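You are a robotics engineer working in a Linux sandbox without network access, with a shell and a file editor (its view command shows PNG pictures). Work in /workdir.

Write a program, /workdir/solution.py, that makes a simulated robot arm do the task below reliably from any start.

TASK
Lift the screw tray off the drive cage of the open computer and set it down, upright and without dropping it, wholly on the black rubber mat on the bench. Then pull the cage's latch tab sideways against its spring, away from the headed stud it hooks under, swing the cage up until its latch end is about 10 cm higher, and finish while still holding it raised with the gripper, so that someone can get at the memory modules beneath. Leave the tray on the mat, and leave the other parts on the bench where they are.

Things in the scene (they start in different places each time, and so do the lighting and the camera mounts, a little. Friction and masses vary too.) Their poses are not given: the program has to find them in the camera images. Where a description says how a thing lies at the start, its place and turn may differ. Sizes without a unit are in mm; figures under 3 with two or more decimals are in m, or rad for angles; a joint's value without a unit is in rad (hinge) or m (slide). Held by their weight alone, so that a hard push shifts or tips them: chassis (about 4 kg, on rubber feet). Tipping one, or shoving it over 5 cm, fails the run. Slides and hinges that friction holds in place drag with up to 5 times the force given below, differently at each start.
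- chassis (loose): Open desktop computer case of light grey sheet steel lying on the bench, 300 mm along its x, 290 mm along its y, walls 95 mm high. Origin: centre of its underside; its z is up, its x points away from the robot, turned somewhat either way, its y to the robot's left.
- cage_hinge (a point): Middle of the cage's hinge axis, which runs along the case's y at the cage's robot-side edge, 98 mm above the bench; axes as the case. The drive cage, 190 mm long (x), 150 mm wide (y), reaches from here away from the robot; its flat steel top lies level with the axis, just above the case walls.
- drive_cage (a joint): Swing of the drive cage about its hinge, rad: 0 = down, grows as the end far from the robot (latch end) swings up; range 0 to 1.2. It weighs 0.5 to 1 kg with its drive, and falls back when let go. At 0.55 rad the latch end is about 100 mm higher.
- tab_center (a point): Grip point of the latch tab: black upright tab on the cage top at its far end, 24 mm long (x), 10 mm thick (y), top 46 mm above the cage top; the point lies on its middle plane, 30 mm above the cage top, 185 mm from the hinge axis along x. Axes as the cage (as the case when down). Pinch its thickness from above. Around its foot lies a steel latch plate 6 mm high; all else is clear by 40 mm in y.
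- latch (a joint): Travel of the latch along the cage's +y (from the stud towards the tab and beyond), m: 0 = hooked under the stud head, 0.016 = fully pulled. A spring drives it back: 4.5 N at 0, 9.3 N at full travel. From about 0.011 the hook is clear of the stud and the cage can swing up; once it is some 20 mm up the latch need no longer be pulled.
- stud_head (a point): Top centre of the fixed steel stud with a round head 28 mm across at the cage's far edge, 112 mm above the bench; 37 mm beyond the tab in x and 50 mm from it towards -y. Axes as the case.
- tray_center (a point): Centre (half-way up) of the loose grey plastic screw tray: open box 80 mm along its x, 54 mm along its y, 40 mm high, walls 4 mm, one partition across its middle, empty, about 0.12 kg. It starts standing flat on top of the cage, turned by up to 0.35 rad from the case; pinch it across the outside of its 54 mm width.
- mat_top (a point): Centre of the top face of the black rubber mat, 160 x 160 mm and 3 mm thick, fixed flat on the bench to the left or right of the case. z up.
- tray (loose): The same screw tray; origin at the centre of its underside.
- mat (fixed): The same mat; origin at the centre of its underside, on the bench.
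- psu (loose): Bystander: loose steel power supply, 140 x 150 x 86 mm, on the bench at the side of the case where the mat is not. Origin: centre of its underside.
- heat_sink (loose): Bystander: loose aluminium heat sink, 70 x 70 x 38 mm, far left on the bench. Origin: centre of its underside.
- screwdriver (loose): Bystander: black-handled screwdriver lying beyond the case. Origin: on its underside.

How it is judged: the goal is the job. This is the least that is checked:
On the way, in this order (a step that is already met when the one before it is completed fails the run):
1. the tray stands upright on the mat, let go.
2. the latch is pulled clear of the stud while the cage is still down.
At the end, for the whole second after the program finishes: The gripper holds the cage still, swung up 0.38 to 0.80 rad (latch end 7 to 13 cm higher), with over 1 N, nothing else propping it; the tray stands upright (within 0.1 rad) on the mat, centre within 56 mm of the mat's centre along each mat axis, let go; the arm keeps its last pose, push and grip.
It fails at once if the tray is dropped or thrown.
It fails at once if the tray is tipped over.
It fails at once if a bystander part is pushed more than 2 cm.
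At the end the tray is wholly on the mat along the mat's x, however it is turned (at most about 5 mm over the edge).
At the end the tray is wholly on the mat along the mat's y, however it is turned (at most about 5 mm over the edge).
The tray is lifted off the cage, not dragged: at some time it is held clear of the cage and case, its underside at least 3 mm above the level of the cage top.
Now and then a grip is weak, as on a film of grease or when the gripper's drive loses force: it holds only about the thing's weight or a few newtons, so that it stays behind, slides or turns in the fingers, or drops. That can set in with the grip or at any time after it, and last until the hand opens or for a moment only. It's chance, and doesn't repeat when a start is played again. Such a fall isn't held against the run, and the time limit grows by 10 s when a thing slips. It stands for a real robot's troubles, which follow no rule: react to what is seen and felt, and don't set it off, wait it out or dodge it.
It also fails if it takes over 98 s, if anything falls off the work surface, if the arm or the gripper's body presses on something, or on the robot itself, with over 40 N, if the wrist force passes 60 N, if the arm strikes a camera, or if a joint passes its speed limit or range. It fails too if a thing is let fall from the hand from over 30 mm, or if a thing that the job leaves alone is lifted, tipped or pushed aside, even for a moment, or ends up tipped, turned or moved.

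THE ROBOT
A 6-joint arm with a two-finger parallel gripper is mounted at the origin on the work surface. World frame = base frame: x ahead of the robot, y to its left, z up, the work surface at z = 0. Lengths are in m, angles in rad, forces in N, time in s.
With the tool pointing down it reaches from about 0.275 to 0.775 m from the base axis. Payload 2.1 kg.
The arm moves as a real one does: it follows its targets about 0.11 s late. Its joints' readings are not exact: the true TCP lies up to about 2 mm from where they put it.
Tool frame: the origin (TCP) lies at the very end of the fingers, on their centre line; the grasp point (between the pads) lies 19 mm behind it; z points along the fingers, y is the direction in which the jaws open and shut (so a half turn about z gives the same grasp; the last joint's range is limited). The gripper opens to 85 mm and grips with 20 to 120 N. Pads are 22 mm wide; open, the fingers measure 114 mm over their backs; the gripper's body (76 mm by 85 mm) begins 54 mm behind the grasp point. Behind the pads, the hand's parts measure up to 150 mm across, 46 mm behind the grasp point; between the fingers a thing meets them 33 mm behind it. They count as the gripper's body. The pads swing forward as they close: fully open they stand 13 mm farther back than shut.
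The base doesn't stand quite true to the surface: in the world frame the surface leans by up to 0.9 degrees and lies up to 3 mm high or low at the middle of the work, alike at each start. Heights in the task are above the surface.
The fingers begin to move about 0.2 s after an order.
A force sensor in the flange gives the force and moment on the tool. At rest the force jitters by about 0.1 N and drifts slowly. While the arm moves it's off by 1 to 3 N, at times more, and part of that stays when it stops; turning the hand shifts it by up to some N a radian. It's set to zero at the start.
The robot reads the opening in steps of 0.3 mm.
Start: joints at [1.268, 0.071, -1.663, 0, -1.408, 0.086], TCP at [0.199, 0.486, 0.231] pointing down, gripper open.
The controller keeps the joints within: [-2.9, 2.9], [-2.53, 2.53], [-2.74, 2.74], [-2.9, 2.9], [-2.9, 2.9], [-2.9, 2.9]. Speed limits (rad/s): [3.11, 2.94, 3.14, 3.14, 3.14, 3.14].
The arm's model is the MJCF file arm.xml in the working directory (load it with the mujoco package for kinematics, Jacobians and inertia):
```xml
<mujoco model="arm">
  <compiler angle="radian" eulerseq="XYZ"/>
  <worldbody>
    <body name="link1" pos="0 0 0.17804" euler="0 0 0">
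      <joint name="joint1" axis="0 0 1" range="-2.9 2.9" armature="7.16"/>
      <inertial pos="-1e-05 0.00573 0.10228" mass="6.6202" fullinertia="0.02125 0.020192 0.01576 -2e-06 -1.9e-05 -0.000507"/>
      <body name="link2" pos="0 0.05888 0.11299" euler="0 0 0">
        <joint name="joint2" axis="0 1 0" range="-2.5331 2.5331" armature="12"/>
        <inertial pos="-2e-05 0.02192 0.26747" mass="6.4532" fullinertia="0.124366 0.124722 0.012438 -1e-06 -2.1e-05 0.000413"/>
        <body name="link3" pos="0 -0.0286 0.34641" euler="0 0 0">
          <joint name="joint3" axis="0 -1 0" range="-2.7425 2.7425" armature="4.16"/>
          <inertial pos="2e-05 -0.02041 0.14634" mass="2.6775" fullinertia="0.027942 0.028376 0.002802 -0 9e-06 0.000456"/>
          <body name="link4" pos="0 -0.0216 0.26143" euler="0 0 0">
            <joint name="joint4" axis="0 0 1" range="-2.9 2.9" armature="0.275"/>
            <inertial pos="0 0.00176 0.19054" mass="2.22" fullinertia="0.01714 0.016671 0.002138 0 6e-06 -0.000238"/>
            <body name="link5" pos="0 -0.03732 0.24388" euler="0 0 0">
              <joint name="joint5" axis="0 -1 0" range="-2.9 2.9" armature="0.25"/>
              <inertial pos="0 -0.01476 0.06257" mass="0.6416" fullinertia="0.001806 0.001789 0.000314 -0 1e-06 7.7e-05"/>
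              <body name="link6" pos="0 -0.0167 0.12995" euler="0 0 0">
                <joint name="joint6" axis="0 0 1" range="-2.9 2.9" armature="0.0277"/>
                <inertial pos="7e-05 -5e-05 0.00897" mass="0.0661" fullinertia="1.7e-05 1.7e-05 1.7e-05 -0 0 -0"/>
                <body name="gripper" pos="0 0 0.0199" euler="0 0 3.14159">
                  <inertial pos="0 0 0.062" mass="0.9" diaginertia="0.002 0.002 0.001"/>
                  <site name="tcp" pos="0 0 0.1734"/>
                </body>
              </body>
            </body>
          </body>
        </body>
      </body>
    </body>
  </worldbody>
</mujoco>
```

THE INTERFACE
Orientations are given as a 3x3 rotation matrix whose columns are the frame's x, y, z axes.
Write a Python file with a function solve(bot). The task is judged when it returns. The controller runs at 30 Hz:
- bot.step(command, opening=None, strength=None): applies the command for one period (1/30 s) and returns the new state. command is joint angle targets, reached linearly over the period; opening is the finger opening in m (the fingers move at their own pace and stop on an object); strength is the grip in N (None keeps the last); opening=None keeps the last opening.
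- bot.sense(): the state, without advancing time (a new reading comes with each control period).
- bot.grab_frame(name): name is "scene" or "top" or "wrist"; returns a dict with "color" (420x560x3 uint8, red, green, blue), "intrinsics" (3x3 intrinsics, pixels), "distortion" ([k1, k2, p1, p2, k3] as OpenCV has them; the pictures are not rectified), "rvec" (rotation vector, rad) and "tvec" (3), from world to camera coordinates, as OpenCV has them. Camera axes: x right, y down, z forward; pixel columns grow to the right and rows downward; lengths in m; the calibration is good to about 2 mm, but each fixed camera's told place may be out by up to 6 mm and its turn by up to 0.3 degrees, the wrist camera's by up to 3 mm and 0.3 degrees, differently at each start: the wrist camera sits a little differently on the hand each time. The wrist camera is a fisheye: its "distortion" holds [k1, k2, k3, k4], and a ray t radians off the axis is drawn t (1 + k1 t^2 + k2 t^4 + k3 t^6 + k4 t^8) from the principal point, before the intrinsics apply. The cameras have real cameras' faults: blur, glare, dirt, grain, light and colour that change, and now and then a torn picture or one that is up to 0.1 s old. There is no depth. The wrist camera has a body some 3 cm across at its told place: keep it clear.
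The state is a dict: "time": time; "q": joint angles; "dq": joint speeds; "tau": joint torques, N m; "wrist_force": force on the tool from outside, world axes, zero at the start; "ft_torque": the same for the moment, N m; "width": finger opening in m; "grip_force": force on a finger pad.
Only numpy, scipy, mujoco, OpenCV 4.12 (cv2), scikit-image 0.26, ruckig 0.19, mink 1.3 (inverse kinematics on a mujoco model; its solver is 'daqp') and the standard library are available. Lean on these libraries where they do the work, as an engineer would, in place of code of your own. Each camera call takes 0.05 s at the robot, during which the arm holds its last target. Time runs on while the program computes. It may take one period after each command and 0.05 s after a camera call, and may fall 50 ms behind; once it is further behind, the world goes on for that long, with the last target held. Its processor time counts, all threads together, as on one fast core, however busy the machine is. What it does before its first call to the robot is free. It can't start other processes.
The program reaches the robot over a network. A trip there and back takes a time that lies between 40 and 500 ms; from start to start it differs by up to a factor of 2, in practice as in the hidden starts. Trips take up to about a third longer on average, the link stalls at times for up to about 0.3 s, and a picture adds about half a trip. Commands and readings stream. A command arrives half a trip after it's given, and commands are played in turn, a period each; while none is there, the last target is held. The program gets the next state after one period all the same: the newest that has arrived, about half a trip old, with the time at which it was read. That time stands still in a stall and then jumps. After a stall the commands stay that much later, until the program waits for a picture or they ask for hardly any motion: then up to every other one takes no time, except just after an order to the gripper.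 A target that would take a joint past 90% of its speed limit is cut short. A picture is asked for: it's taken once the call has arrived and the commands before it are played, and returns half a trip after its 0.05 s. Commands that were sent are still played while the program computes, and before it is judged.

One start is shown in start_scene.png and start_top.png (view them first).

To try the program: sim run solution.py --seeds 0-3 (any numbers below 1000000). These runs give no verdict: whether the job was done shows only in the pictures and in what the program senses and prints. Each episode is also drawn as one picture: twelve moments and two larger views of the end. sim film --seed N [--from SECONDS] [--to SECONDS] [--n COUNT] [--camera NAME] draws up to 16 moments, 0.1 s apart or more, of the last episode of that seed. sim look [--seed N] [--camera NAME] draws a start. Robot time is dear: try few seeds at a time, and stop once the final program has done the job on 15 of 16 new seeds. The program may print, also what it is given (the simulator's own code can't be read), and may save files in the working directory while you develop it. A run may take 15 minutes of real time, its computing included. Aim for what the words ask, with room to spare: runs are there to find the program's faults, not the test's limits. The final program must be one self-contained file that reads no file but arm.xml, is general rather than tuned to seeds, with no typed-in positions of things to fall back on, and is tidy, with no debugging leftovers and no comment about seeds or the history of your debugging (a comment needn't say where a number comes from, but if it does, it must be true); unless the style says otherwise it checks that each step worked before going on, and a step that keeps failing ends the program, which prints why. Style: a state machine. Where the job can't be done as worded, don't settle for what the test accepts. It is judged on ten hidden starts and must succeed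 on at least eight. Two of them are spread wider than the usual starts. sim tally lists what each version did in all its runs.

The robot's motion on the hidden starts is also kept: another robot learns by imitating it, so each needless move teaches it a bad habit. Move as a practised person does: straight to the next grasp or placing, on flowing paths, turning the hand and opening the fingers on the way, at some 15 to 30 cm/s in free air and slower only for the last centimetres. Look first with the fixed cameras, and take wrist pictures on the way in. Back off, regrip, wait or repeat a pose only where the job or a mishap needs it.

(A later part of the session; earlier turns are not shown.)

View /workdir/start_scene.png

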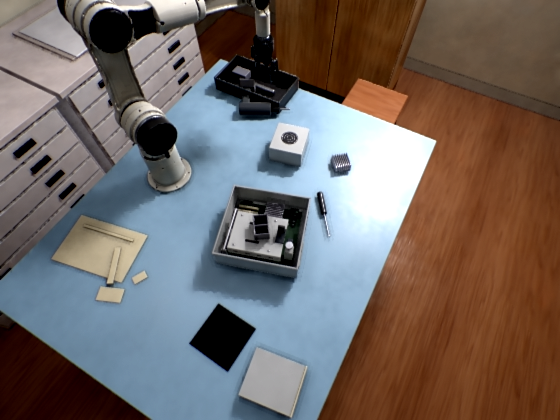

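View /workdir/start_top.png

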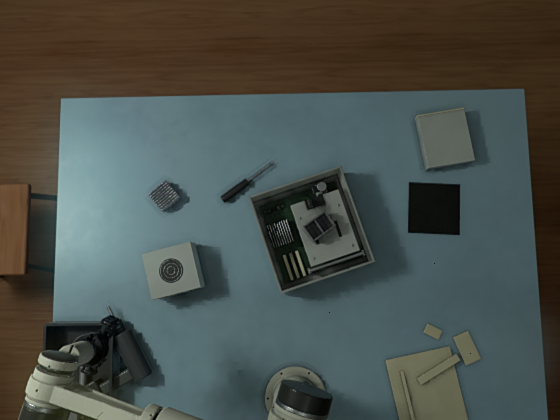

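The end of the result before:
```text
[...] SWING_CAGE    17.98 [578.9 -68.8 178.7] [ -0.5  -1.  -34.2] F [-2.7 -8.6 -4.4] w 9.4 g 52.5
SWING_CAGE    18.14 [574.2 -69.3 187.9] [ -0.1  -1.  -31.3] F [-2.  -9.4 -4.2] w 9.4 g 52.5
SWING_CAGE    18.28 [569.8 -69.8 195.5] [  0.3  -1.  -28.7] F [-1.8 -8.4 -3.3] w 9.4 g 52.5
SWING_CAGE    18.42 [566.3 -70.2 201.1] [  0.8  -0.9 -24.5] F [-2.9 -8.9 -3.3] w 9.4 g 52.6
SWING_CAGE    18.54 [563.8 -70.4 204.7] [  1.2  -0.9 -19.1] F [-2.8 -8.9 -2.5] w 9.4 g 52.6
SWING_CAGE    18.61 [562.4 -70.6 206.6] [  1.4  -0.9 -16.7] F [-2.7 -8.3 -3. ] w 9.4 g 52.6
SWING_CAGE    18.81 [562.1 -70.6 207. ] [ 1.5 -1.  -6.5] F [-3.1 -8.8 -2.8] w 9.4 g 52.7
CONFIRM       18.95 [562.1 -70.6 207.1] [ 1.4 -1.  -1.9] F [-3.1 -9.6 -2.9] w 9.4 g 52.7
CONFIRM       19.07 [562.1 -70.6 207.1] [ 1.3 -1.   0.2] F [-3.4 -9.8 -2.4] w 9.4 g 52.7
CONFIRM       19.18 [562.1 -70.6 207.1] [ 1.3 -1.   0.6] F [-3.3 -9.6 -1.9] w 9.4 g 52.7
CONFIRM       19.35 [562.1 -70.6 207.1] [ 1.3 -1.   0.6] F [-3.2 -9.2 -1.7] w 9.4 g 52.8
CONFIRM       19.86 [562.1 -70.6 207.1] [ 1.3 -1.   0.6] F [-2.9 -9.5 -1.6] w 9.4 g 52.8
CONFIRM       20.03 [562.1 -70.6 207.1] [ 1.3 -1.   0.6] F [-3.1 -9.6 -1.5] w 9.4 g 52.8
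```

```bash
cd /workdir; sim film --seed 0 --from 5.7 --to 7.5 --n 8 --camera wrist; cat > dev/t3.py <<'E'
from lg import *
from t1 import draw
L=[]
for k in sys.argv[1:]:
 o=load(k);F=o['fr']
 for i,r in enumerate(F):
  if r['cam']!='wrist': continue
  P=lambda n,r=r:Pose(*r[n]);nx=F[min(i+1,len(F)-1)]
  v=View(r['f'],P('hand'),r['s']['width']);oo=np.array([110,70]);sc=2
  im=cv2.resize(r['f']['color'][70:350,110:430],None,fx=sc,fy=sc,interpolation=cv2.INTER_CUBIC)
  print(r['state'],np.round((P('hand').inverse()@v.camera).p*1000,2))
  if r['state']=='SIGHT_TRAY': draw(im,v,placed(TRAY_EDGES,P('tray',nx)),(0,255,0),sc,oo);draw(im,v,placed(COMPUTER_EDGES,P('hinge',nx)),(255,0,0),sc,oo)
  if r['state']=='SET_TRAY_DOWN':
    e=P('hand')@P('tray_in_hand');t=sight_held_tray(v,e);print('held',None if t is None else (t.p-e.p)*1000,P('mat').p,P('mat',nx).p)
    draw(im,v,placed(TRAY_EDGES,t or e),(0,255,0),sc,oo);draw(im,v,placed(MAT_EDGES,P('mat',nx)),(255,0,0),sc,oo)
  if r['state']=='SIGHT_TAB': print('pads',sight_pads(v));draw(im,v,placed(COMPUTER_EDGES,sight_cage(v,P('hinge'),.012)[0]),(255,0,0),sc,oo)
  if r['state']=='CONFIRM': draw(im,v,placed(CAGE_EDGES,swung(P('hinge'),RAISED_ANGLE)),(255,0,0),sc,oo)
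  L.append(im)
cv2.imwrite('/workdir/pics/a.png',grid(L,2 if len(L)<5 else 4)[...,::-1])
E
python dev/t3.py 8255
```

View /workdir/pics/a.png

```text
picture: /workdir/pics/part_0_0.png
SIGHT_TRAY [  68.95   -0.9  -141.43]
SET_TRAY_DOWN [  69.7    -0.48 -142.22]
held [-4.454  -0.2591 -5.2056] [0.3752 0.2716 0.0029] [0.3793 0.2621 0.0037]
SIGHT_TAB [  69.02   -0.93 -141.77]
pads [-0.0019 -0.0021 -0.0002]
CONFIRM [  70.13    0.04 -141.7 ]
```

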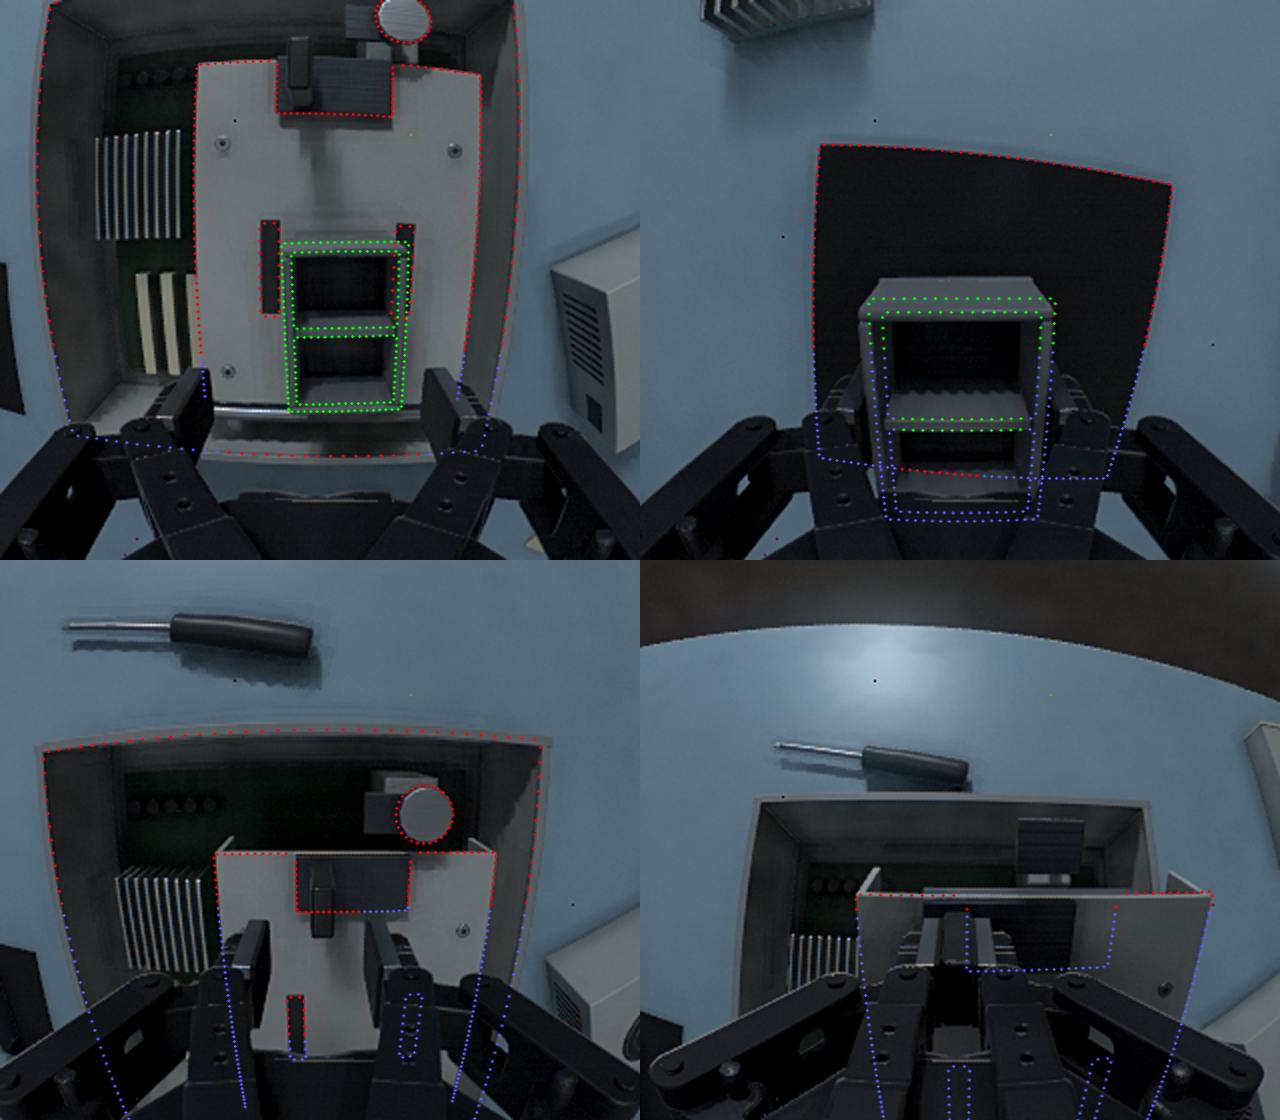

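View /workdir/pics/part_0_0.png

```bash
cd /workdir; cat > dev/t4.py <<'E'
from lg import *
for k in sys.argv[1:]:
 for r in load(k)['fr']:
  if r['cam']=='wrist':
    v=View(r['f']);print(r['state'],np.round((Pose(*r['hand']).inverse()@v.camera).p*1000,2),np.round((fk(r['s']['q']).inverse()@v.camera).p*1000,2))
E
python dev/t4.py 8254 8255
```

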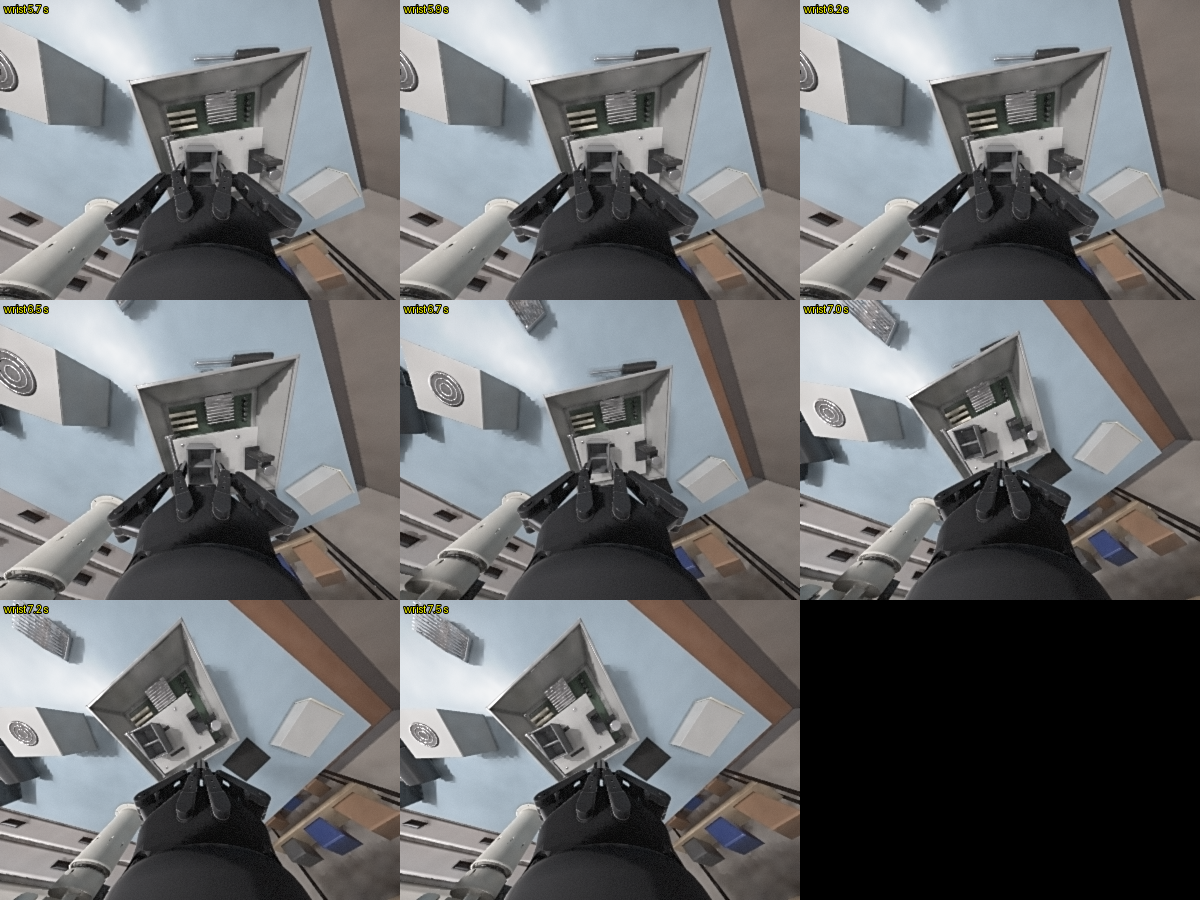

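```text
SIGHT_TRAY [  69.21   -0.93 -141.42] [  69.07   -0.6  -141.03]
SIGHT_TRAY [  68.95   -0.9  -141.43] [  69.05   -0.46 -140.84]
SET_TRAY_DOWN [  69.7    -0.48 -142.22] [  69.38   -0.39 -141.14]
SIGHT_TAB [  69.02   -0.93 -141.77] [  69.08   -0.43 -141.  ]
CONFIRM [  70.13    0.04 -141.7 ] [  69.24   -0.42 -140.95]
```

```bash
cd /workdir; python - <<'E'
s=open('solution.py').read()
def rep(a,b,n=1):
    global s
    assert s.count(a)>=1,a
    s=s.replace(a,b)
def between(a,b,new):
    global s
    i=s.index(a);j=s.index(b,i) if b else len(s);s=s[:i]+new+s[j:]
rep("from scipy.interpolate import BSpline\n","from scipy.interpolate import BSpline\nfrom scipy.ndimage import gaussian_filter1d, maximum_filter1d\n")
between("TRAVEL_SPEED, APPROACH","FLAT_SPREAD",'''TRAVEL_SPEED, APPROACH_SPEED = 0.28, 0.15
CORNER_ACCELERATION = 1.2
TRAY_HOVER, TRAY_GRIP_HEIGHT = 0.080, 0.006  # TCP above the tray's underside
TRAY_OPENING, TRAY_STRENGTH = 0.074, 30
CARRY_CLEARANCE = 0.060  # tray's underside above the cage top, enough to pass over the tab
MAT_HOVER = 0.042  # tray's underside above the mat
TAB_HOVER, TAB_GRIP_HEIGHT = 0.072, 0.012  # TCP above the cage top
TAB_OPENING, TAB_STRENGTH = 0.034, 50
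TAB_BIAS = 0.001  # the jaws close a little to the side on which the latch gives way
LATCH_PULL = 0.016  # of the hand's target; the arm yields 1 to 2 mm to the spring
RAISED_ANGLE = 0.56
TOUCH_FORCE, BUMP_FORCE, CAUGHT_FORCE = 2.5, 12, 16
ATTEMPTS = 4
TRAY_SCORE = 0.45
''')
rep("TAB_X, TAB_Y, TAB_HEIGHT = 0.185, 0.020, 0.046","TAB_X, TAB_Y, TAB_THICKNESS = 0.185, 0.020, 0.010")
rep("TAB_THICKNESS = 0.010\nCAGE_M","CAGE_M")
rep('''CAGE_EDGES = np.vstack([
    outline([(0.012, -0.075), (0.200, -0.075), (0.200, -0.030)], 0, 1),
    outline([(0.200, 0.035), (0.200, 0.075), (0.012, 0.075)], 0, 1),
''','''CAGE_OUTLINE = np.vstack([
    outline([(0.012, -0.075), (0.200, -0.075), (0.200, -0.030)], 0, 1, 0.003),
    outline([(0.200, 0.036), (0.200, 0.075), (0.012, 0.075)], 0, 1, 0.003)])
CAGE_EDGES = np.vstack([
    CAGE_OUTLINE,
''')
rep("MAT_EDGES = rect","HELD_TRAY_EDGES = TRAY_EDGES[TRAY_EDGES[:, 0] > -0.008]  # the half nearer the wrist camera\nMAT_EDGES = rect")
between("    def project(self","    @staticmethod\n    def sample",'''    def project(self, points):
        local = self.camera.inverse()(points).reshape(-1, 1, 3)
        if self.hand is None:
            pixels = cv2.projectPoints(local, np.zeros(3), np.zeros(3), self.K, self.distortion)[0]
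        else:
            rays = local[..., :2] / np.maximum(local[..., 2:], 1e-6)
            pixels = cv2.fisheye.distortPoints(rays, self.K, self.distortion)
        return pixels.reshape(np.shape(points)[:-1] + (2,))

    def visible(self, pixels, masked=True):
        """Which pixels lie in the picture and, if masked, are not covered by the gripper."""
        u, v = pixels[..., 0], pixels[..., 1]
        rows, columns = self.grey.shape
        inside = (u > 3) & (u < columns - 4) & (v > 3) & (v < rows - 4)
        if self.hand is None or not masked:
            return inside
        y, z = self.width / 2, -pad_setback(self.width)
        middle, pad, back, knuckle, palm = self.project(self.hand(
            [(0.011, 0, z), (0.011, y, z), (0.011, y + 0.024, z), (0.011, y, z - 0.027), (0, 0, -0.058)]))
        aside = np.abs(u - middle[0])
        between = (aside < abs(pad[0] - middle[0]) - 5) & (v < palm[1] - 4)
        outside = (aside > abs(back[0] - middle[0])) & (v < knuckle[1])
        return inside & (between | outside | (v < pad[1] - 4))

''')
rep("yaws, cell, allowed=None):","yaws, cell, allowed=None, masked=True):")
rep("strength = self.visible(pixels) *","strength = self.visible(pixels, masked) *")
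rep("seen = self.visible(pixels) if masked else np.ones(len(edges), bool)","seen = self.visible(pixels, masked)")
rep('''reaches=(5, 3, 2)):
        d, support = self.fit(lambda d: placed(model, pose.nudged(d)), spread, reaches)''','''reaches=(5, 3, 2), masked=True):
        d, support = self.fit(lambda d: placed(model, pose.nudged(d)), spread, reaches, masked)''')
between("def find_tray(view","def sight_cage",'''def find_tray(view, near, radius, yaws=np.arange(0, np.pi, 0.1), allowed=None):
    """The tray standing upright at the height of near (None if unconvincing), and the match's score."""
    tray, score = view.search(TRAY_EDGES, near, radius, yaws, 0.002, allowed)
    if score < TRAY_SCORE:
        return None, score
    return view.refine(TRAY_EDGES, tray, FLAT_SPREAD, (2, 2))[0], score


''')
between("def sight_held_tray","# ---------------------------------------------------------------- moving",'''def sight_mat(view, mat):
    """The mat from a close wrist picture, height included; None if unconvincing."""
    mat, _ = view.search(MAT_EDGES, mat.p, 0.03, mat.yaw + np.array([-0.03, 0, 0.03]), 0.003)
    mat, support = view.refine(MAT_EDGES, mat, [0.005, 0.005, 0.005, 0.003, 0.003, 0.03])
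    return mat if support > 0.55 else None


def sight_held_tray(view):
    """Point under the held tray's middle, level with its lowest corner; None if unconvincing.

    The tray may have slid down or turned between the fingers."""
    found = [view.search(HELD_TRAY_EDGES, view.hand.p - (TRAY_GRIP_HEIGHT + slide) * UP, 0.009, [view.hand.yaw],
                         0.001, masked=False) for slide in np.arange(-0.003, 0.034, 0.003)]
    tray, score = max(found, key=lambda match: match[1])
    tray, support = view.refine(HELD_TRAY_EDGES, tray, [0.003, 0.002, 0.003, 0.003, 0.02, 0.01], (2, 2), False)
    if score < 0.4 or support < 0.5:
        return None
    return tray.p - abs(tray.R[2, 0]) * TRAY_LENGTH / 2 * UP


def sight_swing(view, hinge, expected):
    """The held cage's swing, which is less than expected if the tab has slid; None if unconvincing."""
    fits = []
    for angle in expected - np.arange(0, 0.19, 0.03):
        d, support = view.fit(lambda d: placed(CAGE_OUTLINE, swung(hinge.shifted(d[:3]), angle + d[3])),
                              [0.0007, 0.0007, 0.0007, 0.02], (3, 2))
        fits.append((support, angle + d[3]))
    support, angle = max(fits)
    return angle if support > 0.6 else None


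''')
rep('''        self.order = {}

    @static''','''        self.order = {}
        self.strength = 0.0
        self.camera_error = np.zeros(3)  # of the wrist camera's told place, tool axes

    @static''')
rep('''    def position(self):
        self.measured.update(self.state["q"])
        return self.tcp(self.measured).p
''','''    def pose(self):
        self.measured.update(self.state["q"])
        return self.tcp(self.measured)
''')
rep("self.position - self.target.p) < 0.003","self.pose.p - self.target.p) < 0.004")
between("        points = BSpline(","    def bump_guard",'''        spline, t = BSpline(knots, polygon, degree), np.linspace(0, 1, 400)
        steps = np.linalg.norm(np.diff(spline(t), axis=0), axis=1)
        # Bends count as longer than they are, so that they are taken more slowly.
        first, second = spline(t[1:], 1), spline(t[1:], 2)
        curvature = np.linalg.norm(np.cross(first, second), axis=1) / (np.linalg.norm(first, axis=1) ** 3 + 1e-9)
        stretch = np.clip(speed * np.sqrt(curvature / CORNER_ACCELERATION), 1, 2)
        run = np.r_[0, np.cumsum(steps * gaussian_filter1d(maximum_filter1d(stretch, 25), 20))]
        start = self.target.R
        turn = Rotation.from_matrix(goal.R @ start.T).as_rotvec()

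        def pose_at(u):
            p = spline(np.interp(u * run[-1], run, t))
            return Pose(p, Rotation.from_rotvec(turn * u * u * (3 - 2 * u)).as_matrix() @ start)

        length = max(run[-1], 0.22 * np.linalg.norm(turn))
        return self.follow(pose_at, length, speed, acceleration, abort, during)

    def holds(self, width):
        return abs(self.width - width) < 0.005

    @property
    def firm(self):
        return self.state["grip_force"] > 0.5 * self.strength

    def close_on(self, width, strength):
        """Close the fingers; True if they come to bear firmly on something of this width."""
        self.strength = strength
        self.grip(0.0, strength)
        self.wait(2.0, lambda: self.firm or self.width < width + 0.002)
        return self.wait(0.5, lambda: self.firm) and self.holds(width)

    def open_to(self, opening):
        self.grip(opening)
        self.step()
        if not self.wait(2.0, lambda: self.width > opening - 0.014):
            raise GiveUp("the fingers do not open")

    def look(self, camera):
        if camera != "wrist":
            return View(self.bot.grab_frame(camera))
        self.wait(0.2)  # the arm trails its target and a picture may be old
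        frame = self.bot.grab_frame(camera)
        self.state = self.bot.sense()
        view = View(frame, self.pose, self.width)
        view.camera = view.camera.shifted(-view.hand.R @ self.camera_error)
        return view

''')
rep('''        self.forces.append(self.state["wrist_force"])
''','''        self.forces.append(self.state["wrist_force"])
''')
rep('''class Arm:''','''class GiveUp(Exception):
    """The job cannot go on; the message says why."""


class Arm:''')
between("# ---------------------------------------------------------------- the job",None,'''def arch(start, end, top):
    """Via points that rise from start to the height top, cross over and come down on end."""
    rise, fall = np.r_[start[:2], max(top, start[2])], np.r_[end[:2], max(top, end[2])]
    return [(start + rise) / 2, rise, rise + 0.2 * (fall - rise), fall - 0.3 * (fall - rise), fall]


# ---------------------------------------------------------------- the job
class State(Enum):
    SURVEY = auto()
    REACH_TRAY = auto()
    SIGHT_TRAY = auto()
    GRIP_TRAY = auto()
    CARRY_TRAY = auto()
    SET_TRAY_DOWN = auto()
    REACH_TAB = auto()
    SIGHT_TAB = auto()
    GRIP_TAB = auto()
    PULL_LATCH = auto()
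    SWING_CAGE = auto()
    CHECK_CAGE = auto()
    DONE = auto()
    # after a mishap
    PUT_TRAY_BACK = auto()
    SEEK_TRAY = auto()
    LOWER_CAGE = auto()
    LEAVE_TAB = auto()


class Job:
    """One method per state; each checks its own outcome and returns the next state."""

    def __init__(self, bot):
        self.arm = Arm(bot)
        self.state = State.SURVEY
        self.failures = Counter()
        self.hinge = self.mat = self.tray = None  # poses as last seen
        self.tray_last_at = None  # where the tray was last seen or felt
        self.tray_on_mat = False
        self.rest_angle = 0.0  # the cage's swing before it is gripped
        self.swing = 0.0  # the hand's swing about the hinge
        self.slide = 0.0  # by how much the cage's swing has fallen behind the hand's
        self.pull = LATCH_PULL
        self.free_force = None  # the force reading just before the tab is gripped

    def run(self):
        try:
            while self.state is not State.DONE:
                self.state = getattr(self, self.state.name.lower())()
            print(f"Done: the tray is on the mat and the cage is held up at {self.swing - self.slide:.2f} rad.")
        except GiveUp as reason:
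            print(f"Gave up in {self.state.name}: {reason}.")

    def failed(self, why, then):
        self.failures[self.state] += 1
        if self.failures[self.state] >= ATTEMPTS:
            raise GiveUp(f"{why} (failure {ATTEMPTS} of this step)")
        print(f"{self.arm.state['time']:.1f} s, {self.state.name}: {why}; going to {then.name}.")
        return then

    def survey(self):
        view = self.arm.look(("top", "scene")[self.failures[State.SURVEY] % 2])
        self.hinge = find_case(view)
        if self.hinge is None:
            return self.failed("the case is not seen", State.SURVEY)
        self.mat = find_mat(view, self.hinge) or self.mat
        self.tray = find_tray(view, self.hinge(CAGE_MIDDLE), 0.07)[0] or self.tray
        if self.mat is None or self.tray is None:
            return self.failed("the mat or the tray is not seen", State.SURVEY)
        return State.REACH_TRAY

    # ---- the tray
    @property
    def safe_height(self):
        """TCP height at which the empty hand clears the computer."""
        return self.hinge.p[2] + TAB_HOVER

    def passes_case(self, a, b):
        return gap_to_case(self.hinge, np.linspace(a, b, 20)).min() < 0.08

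    def over_tray(self, height, near_yaw):
        return hand_down(self.tray.p + height * UP, near_yaw + wrap(self.tray.yaw - near_yaw, np.pi))

    def reach_tray(self):
        here, hover = self.arm.target.p, self.over_tray(TRAY_HOVER, self.hinge.yaw)
        if self.tray.p[2] < CAGE_HEIGHT / 2 and gap_to_case(self.hinge, hover(HAND_FOOTPRINT)).min() < 0.003:
            raise GiveUp("the tray has fallen too close to the case for the hand to reach it")
        low = min(here[2], hover.p[2]) < self.safe_height - 0.005
        via = arch(here, hover.p, self.safe_height) if low and self.passes_case(here, hover.p) else ()
        self.arm.grip(TRAY_OPENING)
        self.arm.move(hover, via)
        return State.SIGHT_TRAY

    def sight_tray(self):
        view = self.arm.look("wrist")
        near = self.tray_last_at = self.tray.p.copy()
        seen = sight_cage(view, self.hinge, 0.025) if near[2] > CAGE_HEIGHT / 2 else None
        if seen:
            # What the fixed camera had wrong about the case, it had wrong about the mat too.
            self.mat = self.mat.shifted(seen[0](CAGE_MIDDLE) - self.hinge(CAGE_MIDDLE))
            near = seen[0](self.hinge.inverse()(near) * [1, 1, 0])
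            self.hinge = seen[0]
        tray, _ = find_tray(view, near, 0.03)
        if tray is None:
            return self.failed("the tray is not seen under the hand", State.SEEK_TRAY)
        self.tray = Pose.of([*tray.p[:2], near[2] if seen else tray.p[2]], tray.yaw)
        return State.GRIP_TRAY

    def grip_tray(self):
        arm = self.arm
        grasp = self.over_tray(TRAY_GRIP_HEIGHT, arm.target.yaw)
        via = [grasp.p + rise * UP for rise in (0.06, 0.04) if grasp.p[2] + rise < arm.target.p[2]]
        if not arm.move(grasp, via, APPROACH_SPEED, 0.5, arm.bump_guard(BUMP_FORCE)):
            return self.failed("the hand bumped on the way down", State.SEEK_TRAY)
        if arm.close_on(TRAY_WIDTH, TRAY_STRENGTH):
            return State.CARRY_TRAY
        gripped = arm.holds(TRAY_WIDTH)
        arm.open_to(TRAY_OPENING)
        if gripped:
            return self.failed("the grip is weak", State.GRIP_TRAY)
        return self.failed("the fingers missed the tray", State.SEEK_TRAY)

    def spot_on_mat(self):
        """The mat's centre, or a little off it where the case would crowd the hand."""
        away = (self.mat.p - self.hinge(CASE_CENTRE)) * [1, 1, 0]
        crowding = np.clip(0.115 - gap_to_case(self.hinge, self.mat.p), 0, 0.012)
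        return self.mat.p + crowding * away / np.linalg.norm(away)

    def carry_tray(self):
        arm = self.arm
        here = arm.target.p
        hover = hand_down(self.spot_on_mat() + (TRAY_GRIP_HEIGHT + MAT_HOVER) * UP, self.hinge.yaw)
        floor = self.hinge.p[2] if self.passes_case(here, hover.p) else self.mat.p[2]

        def slipping():
            if not arm.holds(TRAY_WIDTH):
                return True
            self.tray_last_at = arm.pose.p
            return not arm.firm and np.linalg.norm((arm.target.p - here)[:2]) < 0.01

        if arm.move(hover, arch(here, hover.p, floor + CARRY_CLEARANCE + TRAY_GRIP_HEIGHT), abort=slipping):
            return State.SET_TRAY_DOWN
        if arm.holds(TRAY_WIDTH):
            return self.failed("the grip went weak on lifting", State.PUT_TRAY_BACK)
        return self.failed("the tray slipped out of the fingers", State.SEEK_TRAY)

    def lower_tray(self, underside, spot):
        """Stand the held tray on spot and let go; by feel alone if its underside was not seen.

        False if it leaves the fingers on the way."""
        arm = self.arm
        start = arm.force
        lost = lambda: not arm.holds(TRAY_WIDTH)
        touches = lambda: arm.force[2] - start[2] > TOUCH_FORCE
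        lowest = spot[2] + TRAY_GRIP_HEIGHT - 0.005
        if underside is None:
            arm.move(Pose(np.r_[spot[:2], lowest], arm.target.R), speed=0.01, abort=lambda: lost() or touches())
        else:
            down = arm.target.shifted(spot - underside - 0.0005 * UP)
            via = [(down.p + np.r_[down.p[:2], arm.target.p[2]]) / 2]
            if not arm.move(down, via, APPROACH_SPEED, 0.35, lost):
                return False
            for _ in range(3):
                arm.settle(touches)
                if touches() or lost() or not arm.firm or arm.target.p[2] < lowest:
                    break
                arm.move(arm.target.shifted(-0.0015 * UP))
        if lost():
            return False
        arm.open_to(TRAY_OPENING)
        return True

    def set_tray_down(self):
        arm = self.arm
        view = arm.look("wrist")
        if arm.holds(TRAY_WIDTH):
            mat = sight_mat(view, self.mat)
            self.mat = mat or self.mat
            self.tray = Pose.of(self.spot_on_mat(), arm.target.yaw)
            self.tray_last_at = self.tray.p
            if self.lower_tray(sight_held_tray(view) if mat else None, self.tray.p):
                return State.REACH_TAB
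        return self.failed("the tray slipped out of the fingers", State.SEEK_TRAY)

    def put_tray_back(self):
        view = self.arm.look("wrist")
        if self.arm.holds(TRAY_WIDTH) and self.lower_tray(sight_held_tray(view), self.tray.p):
            return State.GRIP_TRAY
        return self.failed("the tray slipped out of the fingers", State.SEEK_TRAY)

    def wholly_on_mat(self, tray):
        rim = (self.mat.inverse() @ tray)(TRAY_EDGES[:, :3])
        return np.abs(rim[:, :2]).max() < MAT_HALF - 0.002

    def seek_tray(self):
        """Look for the tray, upright, on the cage and on the bench about where it was last."""
        arm = self.arm
        here = arm.target.p
        floor = self.hinge.p[2] if gap_to_case(self.hinge, here) < 0.04 else self.mat.p[2]
        vantage = np.r_[here[:2], max(here[2], floor + TRAY_HOVER)]
        via = ()
        if self.failures[State.SEEK_TRAY]:
            vantage = np.r_[self.tray_last_at[:2], self.safe_height + 0.04 * self.failures[State.SEEK_TRAY]]
            via = [np.r_[here[:2], vantage[2]]]
        arm.move(Pose(vantage, arm.target.R), via)
        arm.grip(TRAY_OPENING)
        beside_case = lambda p: gap_to_case(self.hinge, p) > TRAY_WIDTH / 2 - 0.005
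        for camera in ("wrist", "scene", "top"):
            view = arm.look(camera)
            tray, _ = max(find_tray(view, self.hinge(CAGE_MIDDLE), 0.08),
                          find_tray(view, np.r_[self.tray_last_at[:2], self.mat.p[2]], 0.18, allowed=beside_case),
                          key=lambda match: match[1])
            if tray is not None:
                self.tray = tray
                return State.REACH_TAB if self.wholly_on_mat(tray) else State.REACH_TRAY
        return self.failed("the tray is not seen standing upright anywhere", State.SEEK_TRAY)

    # ---- the cage
    def on_tab(self, height, angle, pull=0.0):
        """Hand pose square to the swung cage, with the TCP this high above its top, on the tab's middle plane."""
        return swung(self.hinge, angle) @ Pose.of([TAB_X, TAB_Y + pull, height]) @ FINGERS_DOWN

    def reach_tab(self):
        here, hover = self.arm.target.p, self.on_tab(TAB_HOVER, 0.0)
        rise, fall = np.r_[here[:2], max(here[2], hover.p[2])], hover.p + 0.025 * UP

        def narrow_fingers(pose):
            if pose.p[2] > self.mat.p[2] + TRAY_HOVER:
                self.arm.grip(TAB_OPENING)

        self.arm.move(hover, [here + 0.35 * (rise - here), rise, 0.35 * rise + 0.65 * fall, fall], during=narrow_fingers)
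        return State.SIGHT_TAB

    def sees_tray_on_mat(self, view):
        tray, _ = find_tray(view, np.r_[self.tray.p[:2], self.mat.p[2]], 0.025, self.tray.yaw + np.array([-0.1, 0, 0.1]))
        # A far view confirms that it stands where it was left; it cannot place it better than that.
        return tray is not None and np.linalg.norm((tray.p - self.tray.p)[:2]) < 0.02

    def sight_tab(self):
        arm = self.arm
        view = arm.look("wrist")
        self.tray_on_mat = (self.tray_on_mat or self.sees_tray_on_mat(view)
                            or any(self.sees_tray_on_mat(arm.look(camera)) for camera in ("top", "scene")))
        if not self.tray_on_mat:
            return self.failed("the tray is not seen standing on the mat", State.SEEK_TRAY)
        error = sight_pads(view)
        if error is not None:
            arm.camera_error += error
            view.camera = view.camera.shifted(-view.hand.R @ error)
        elif not self.failures[State.SIGHT_TAB]:
            return self.failed("the pads are not seen clearly", State.SIGHT_TAB)
        seen = sight_cage(view, self.hinge, 0.012)
        if seen is None:
            return self.failed("the cage is not seen clearly", State.SIGHT_TAB)
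        self.hinge, self.rest_angle = seen
        return State.GRIP_TAB

    def grip_tab(self):
        arm = self.arm
        self.swing, self.slide = self.rest_angle, 0.0
        grasp = self.on_tab(TAB_GRIP_HEIGHT, self.swing, TAB_BIAS)
        via = [p for p in (self.on_tab(height, self.swing, TAB_BIAS).p for height in (0.06, 0.04))
               if p[2] < arm.target.p[2]]
        if via:
            self.free_force = arm.force
        if not arm.move(grasp, via, APPROACH_SPEED, 0.5, arm.bump_guard(BUMP_FORCE)):
            return self.failed("the hand bumped on the way down", State.LEAVE_TAB)
        if arm.close_on(TAB_THICKNESS, TAB_STRENGTH):
            return State.PULL_LATCH
        gripped = arm.holds(TAB_THICKNESS)
        arm.open_to(TAB_OPENING)
        if gripped:
            return self.failed("the grip is weak", State.GRIP_TAB)
        return self.failed("the fingers missed the tab", State.LEAVE_TAB)

    def load(self):
        """Force of the tab on the hand, in the cage's axes."""
        return (self.arm.force - self.free_force) @ swung(self.hinge, self.swing).R

    def pull_latch(self):
        arm = self.arm
        arm.move(self.on_tab(TAB_GRIP_HEIGHT, self.swing, self.pull), speed=0.05, acceleration=0.3)
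        arm.settle()
        if not (arm.holds(TAB_THICKNESS) and arm.firm):
            return self.failed("the grip went weak on pulling", State.LOWER_CAGE)
        if -self.load()[1] < 4:
            return self.failed("the latch's spring is not felt", State.LOWER_CAGE)
        return State.SWING_CAGE

    def swing_to(self, angle, speed, abort):
        start = self.swing

        def pose_at(u):
            self.swing = start + u * (angle - start)
            return self.on_tab(TAB_GRIP_HEIGHT, self.swing, self.pull)

        return self.arm.follow(pose_at, TAB_X * abs(angle - start), speed, 0.15, abort)

    def swing_cage(self):
        arm = self.arm
        caught = lambda: -self.load()[2] > CAUGHT_FORCE or np.linalg.norm(self.load()) > 2 * CAUGHT_FORCE
        if self.swing_to(RAISED_ANGLE, 0.12, lambda: caught() or not arm.firm or not arm.holds(TAB_THICKNESS)):
            return State.CHECK_CAGE
        if caught():
            self.pull += 0.002 * (-self.load()[1] < 10)
            return self.failed("the cage is caught", State.LOWER_CAGE)
        if not arm.holds(TAB_THICKNESS):
            return self.failed("the tab slipped out of the fingers", State.LEAVE_TAB)
        return self.failed("the grip went weak on lifting", State.CHECK_CAGE)

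    def check_cage(self):
        arm = self.arm
        angle = sight_swing(arm.look("wrist"), self.hinge, self.swing)
        self.slide = 0.0 if angle is None else self.swing - angle
        arm.wait(0.1)
        if not arm.holds(TAB_THICKNESS):
            return self.failed("the tab slipped out of the fingers", State.LEAVE_TAB)
        if not arm.firm or self.slide > 0.035:
            return self.failed("the tab is not held securely", State.LOWER_CAGE)
        if angle is None and not self.failures[State.CHECK_CAGE]:
            return self.failed("the cage is not seen clearly", State.CHECK_CAGE)
        return State.DONE if self.swing > RAISED_ANGLE - 0.01 else State.SWING_CAGE

    def lower_cage(self):
        """Set the cage down, ease the latch back and let go, for a fresh grip."""
        arm = self.arm
        self.swing_to(self.rest_angle + max(self.slide, 0), 0.06,
                      lambda: not arm.holds(TAB_THICKNESS) and not arm.width > TAB_THICKNESS or self.load()[2] > BUMP_FORCE)
        if arm.width > TAB_THICKNESS / 2:
            arm.move(self.on_tab(TAB_GRIP_HEIGHT, self.swing, TAB_BIAS), speed=0.05, acceleration=0.3)
            arm.open_to(TAB_OPENING)
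        return State.LEAVE_TAB

    def leave_tab(self):
        """Back to the viewing pose above the tab."""
        arm = self.arm
        here, hover = arm.target.p, self.on_tab(TAB_HOVER + 0.008, 0.0)

        def open_fingers(pose):
            if pose.p[2] > hover.p[2] - 0.015:
                arm.grip(TAB_OPENING)

        arm.move(hover, [np.r_[here[:2], hover.p[2]]] if here[2] < hover.p[2] else (), APPROACH_SPEED, during=open_fingers)
        return State.SIGHT_TAB


def solve(bot):
    Job(bot).run()
''')
rep('''    def settle(self):
        """Hold until the readings show the arm at rest at its target."""
        self.wait(1.2, lambda: np.linalg.norm(self.pose.p - self.target.p) < 0.004
                  and np.abs(self.state["dq"]).max() < 0.01)
''','''    def settle(self, enough=lambda: False):
        """Hold until the readings, which arrive late, show the arm at rest at its target."""
        def arrived():
            miss = np.linalg.norm(self.pose.p - self.target.p)
            return miss < 0.004 and (enough() or np.abs(self.state["dq"]).max() < 0.01)

        self.wait(self.delay)
        self.wait(1.0, arrived)
''')
rep("        self.strength = 0.0\n","        self.strength = 0.0\n        self.delay = 0.3  # from a command to the reading that shows it\n")
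rep("REACH = (0.275, 0.775)\n","REACH = (0.275, 0.775)\nHAND_FOOTPRINT = np.array([(x, y, 0) for x, half in ((0.02, 0.073), (0.04, 0.043)) for x in (-x, x) for y in (-half, half)])\n")
open('solution.py','w').write(s)
E
sed -i "s/e=P('hand')@P('tray_in_hand');t=sight_held_tray(v,e);print('held',None if t is None else (t.p-e.p)\*1000,/e=P('hand')@FINGERS_DOWN;u=sight_held_tray(v);t=Pose(u,e.R) if u is not None else None;print('held',None if t is None else (t.p-e.p)@e.R*1000,/; s/v=View(r\['f'\],P('hand')/v=View(r['f'],fk(r['s']['q'])/; s/if r\['state'\]=='CONFIRM': /if r['state'] in('CONFIRM','CHECK_CAGE'): print('swing',sight_swing(v,P('hinge'),.56));/; s/print('pads',sight_pads(v))/print('pads',sight_pads(v),find_tray(v,P('mat').p,.03)[1])/" dev/t3.py; python dev/t3.py 8255
```

```text
SIGHT_TRAY [  68.95   -0.9  -141.43]
SET_TRAY_DOWN [  69.7    -0.48 -142.22]
held [ -7.4263   5.0191 -22.5942] [0.3752 0.2716 0.0029] [0.3793 0.2621 0.0037]
SIGHT_TAB [  69.02   -0.93 -141.77]
pads [-0.0019 -0.0016  0.0002] 9.936026309562198e-19
CONFIRM [  70.13    0.04 -141.7 ]
swing None
```

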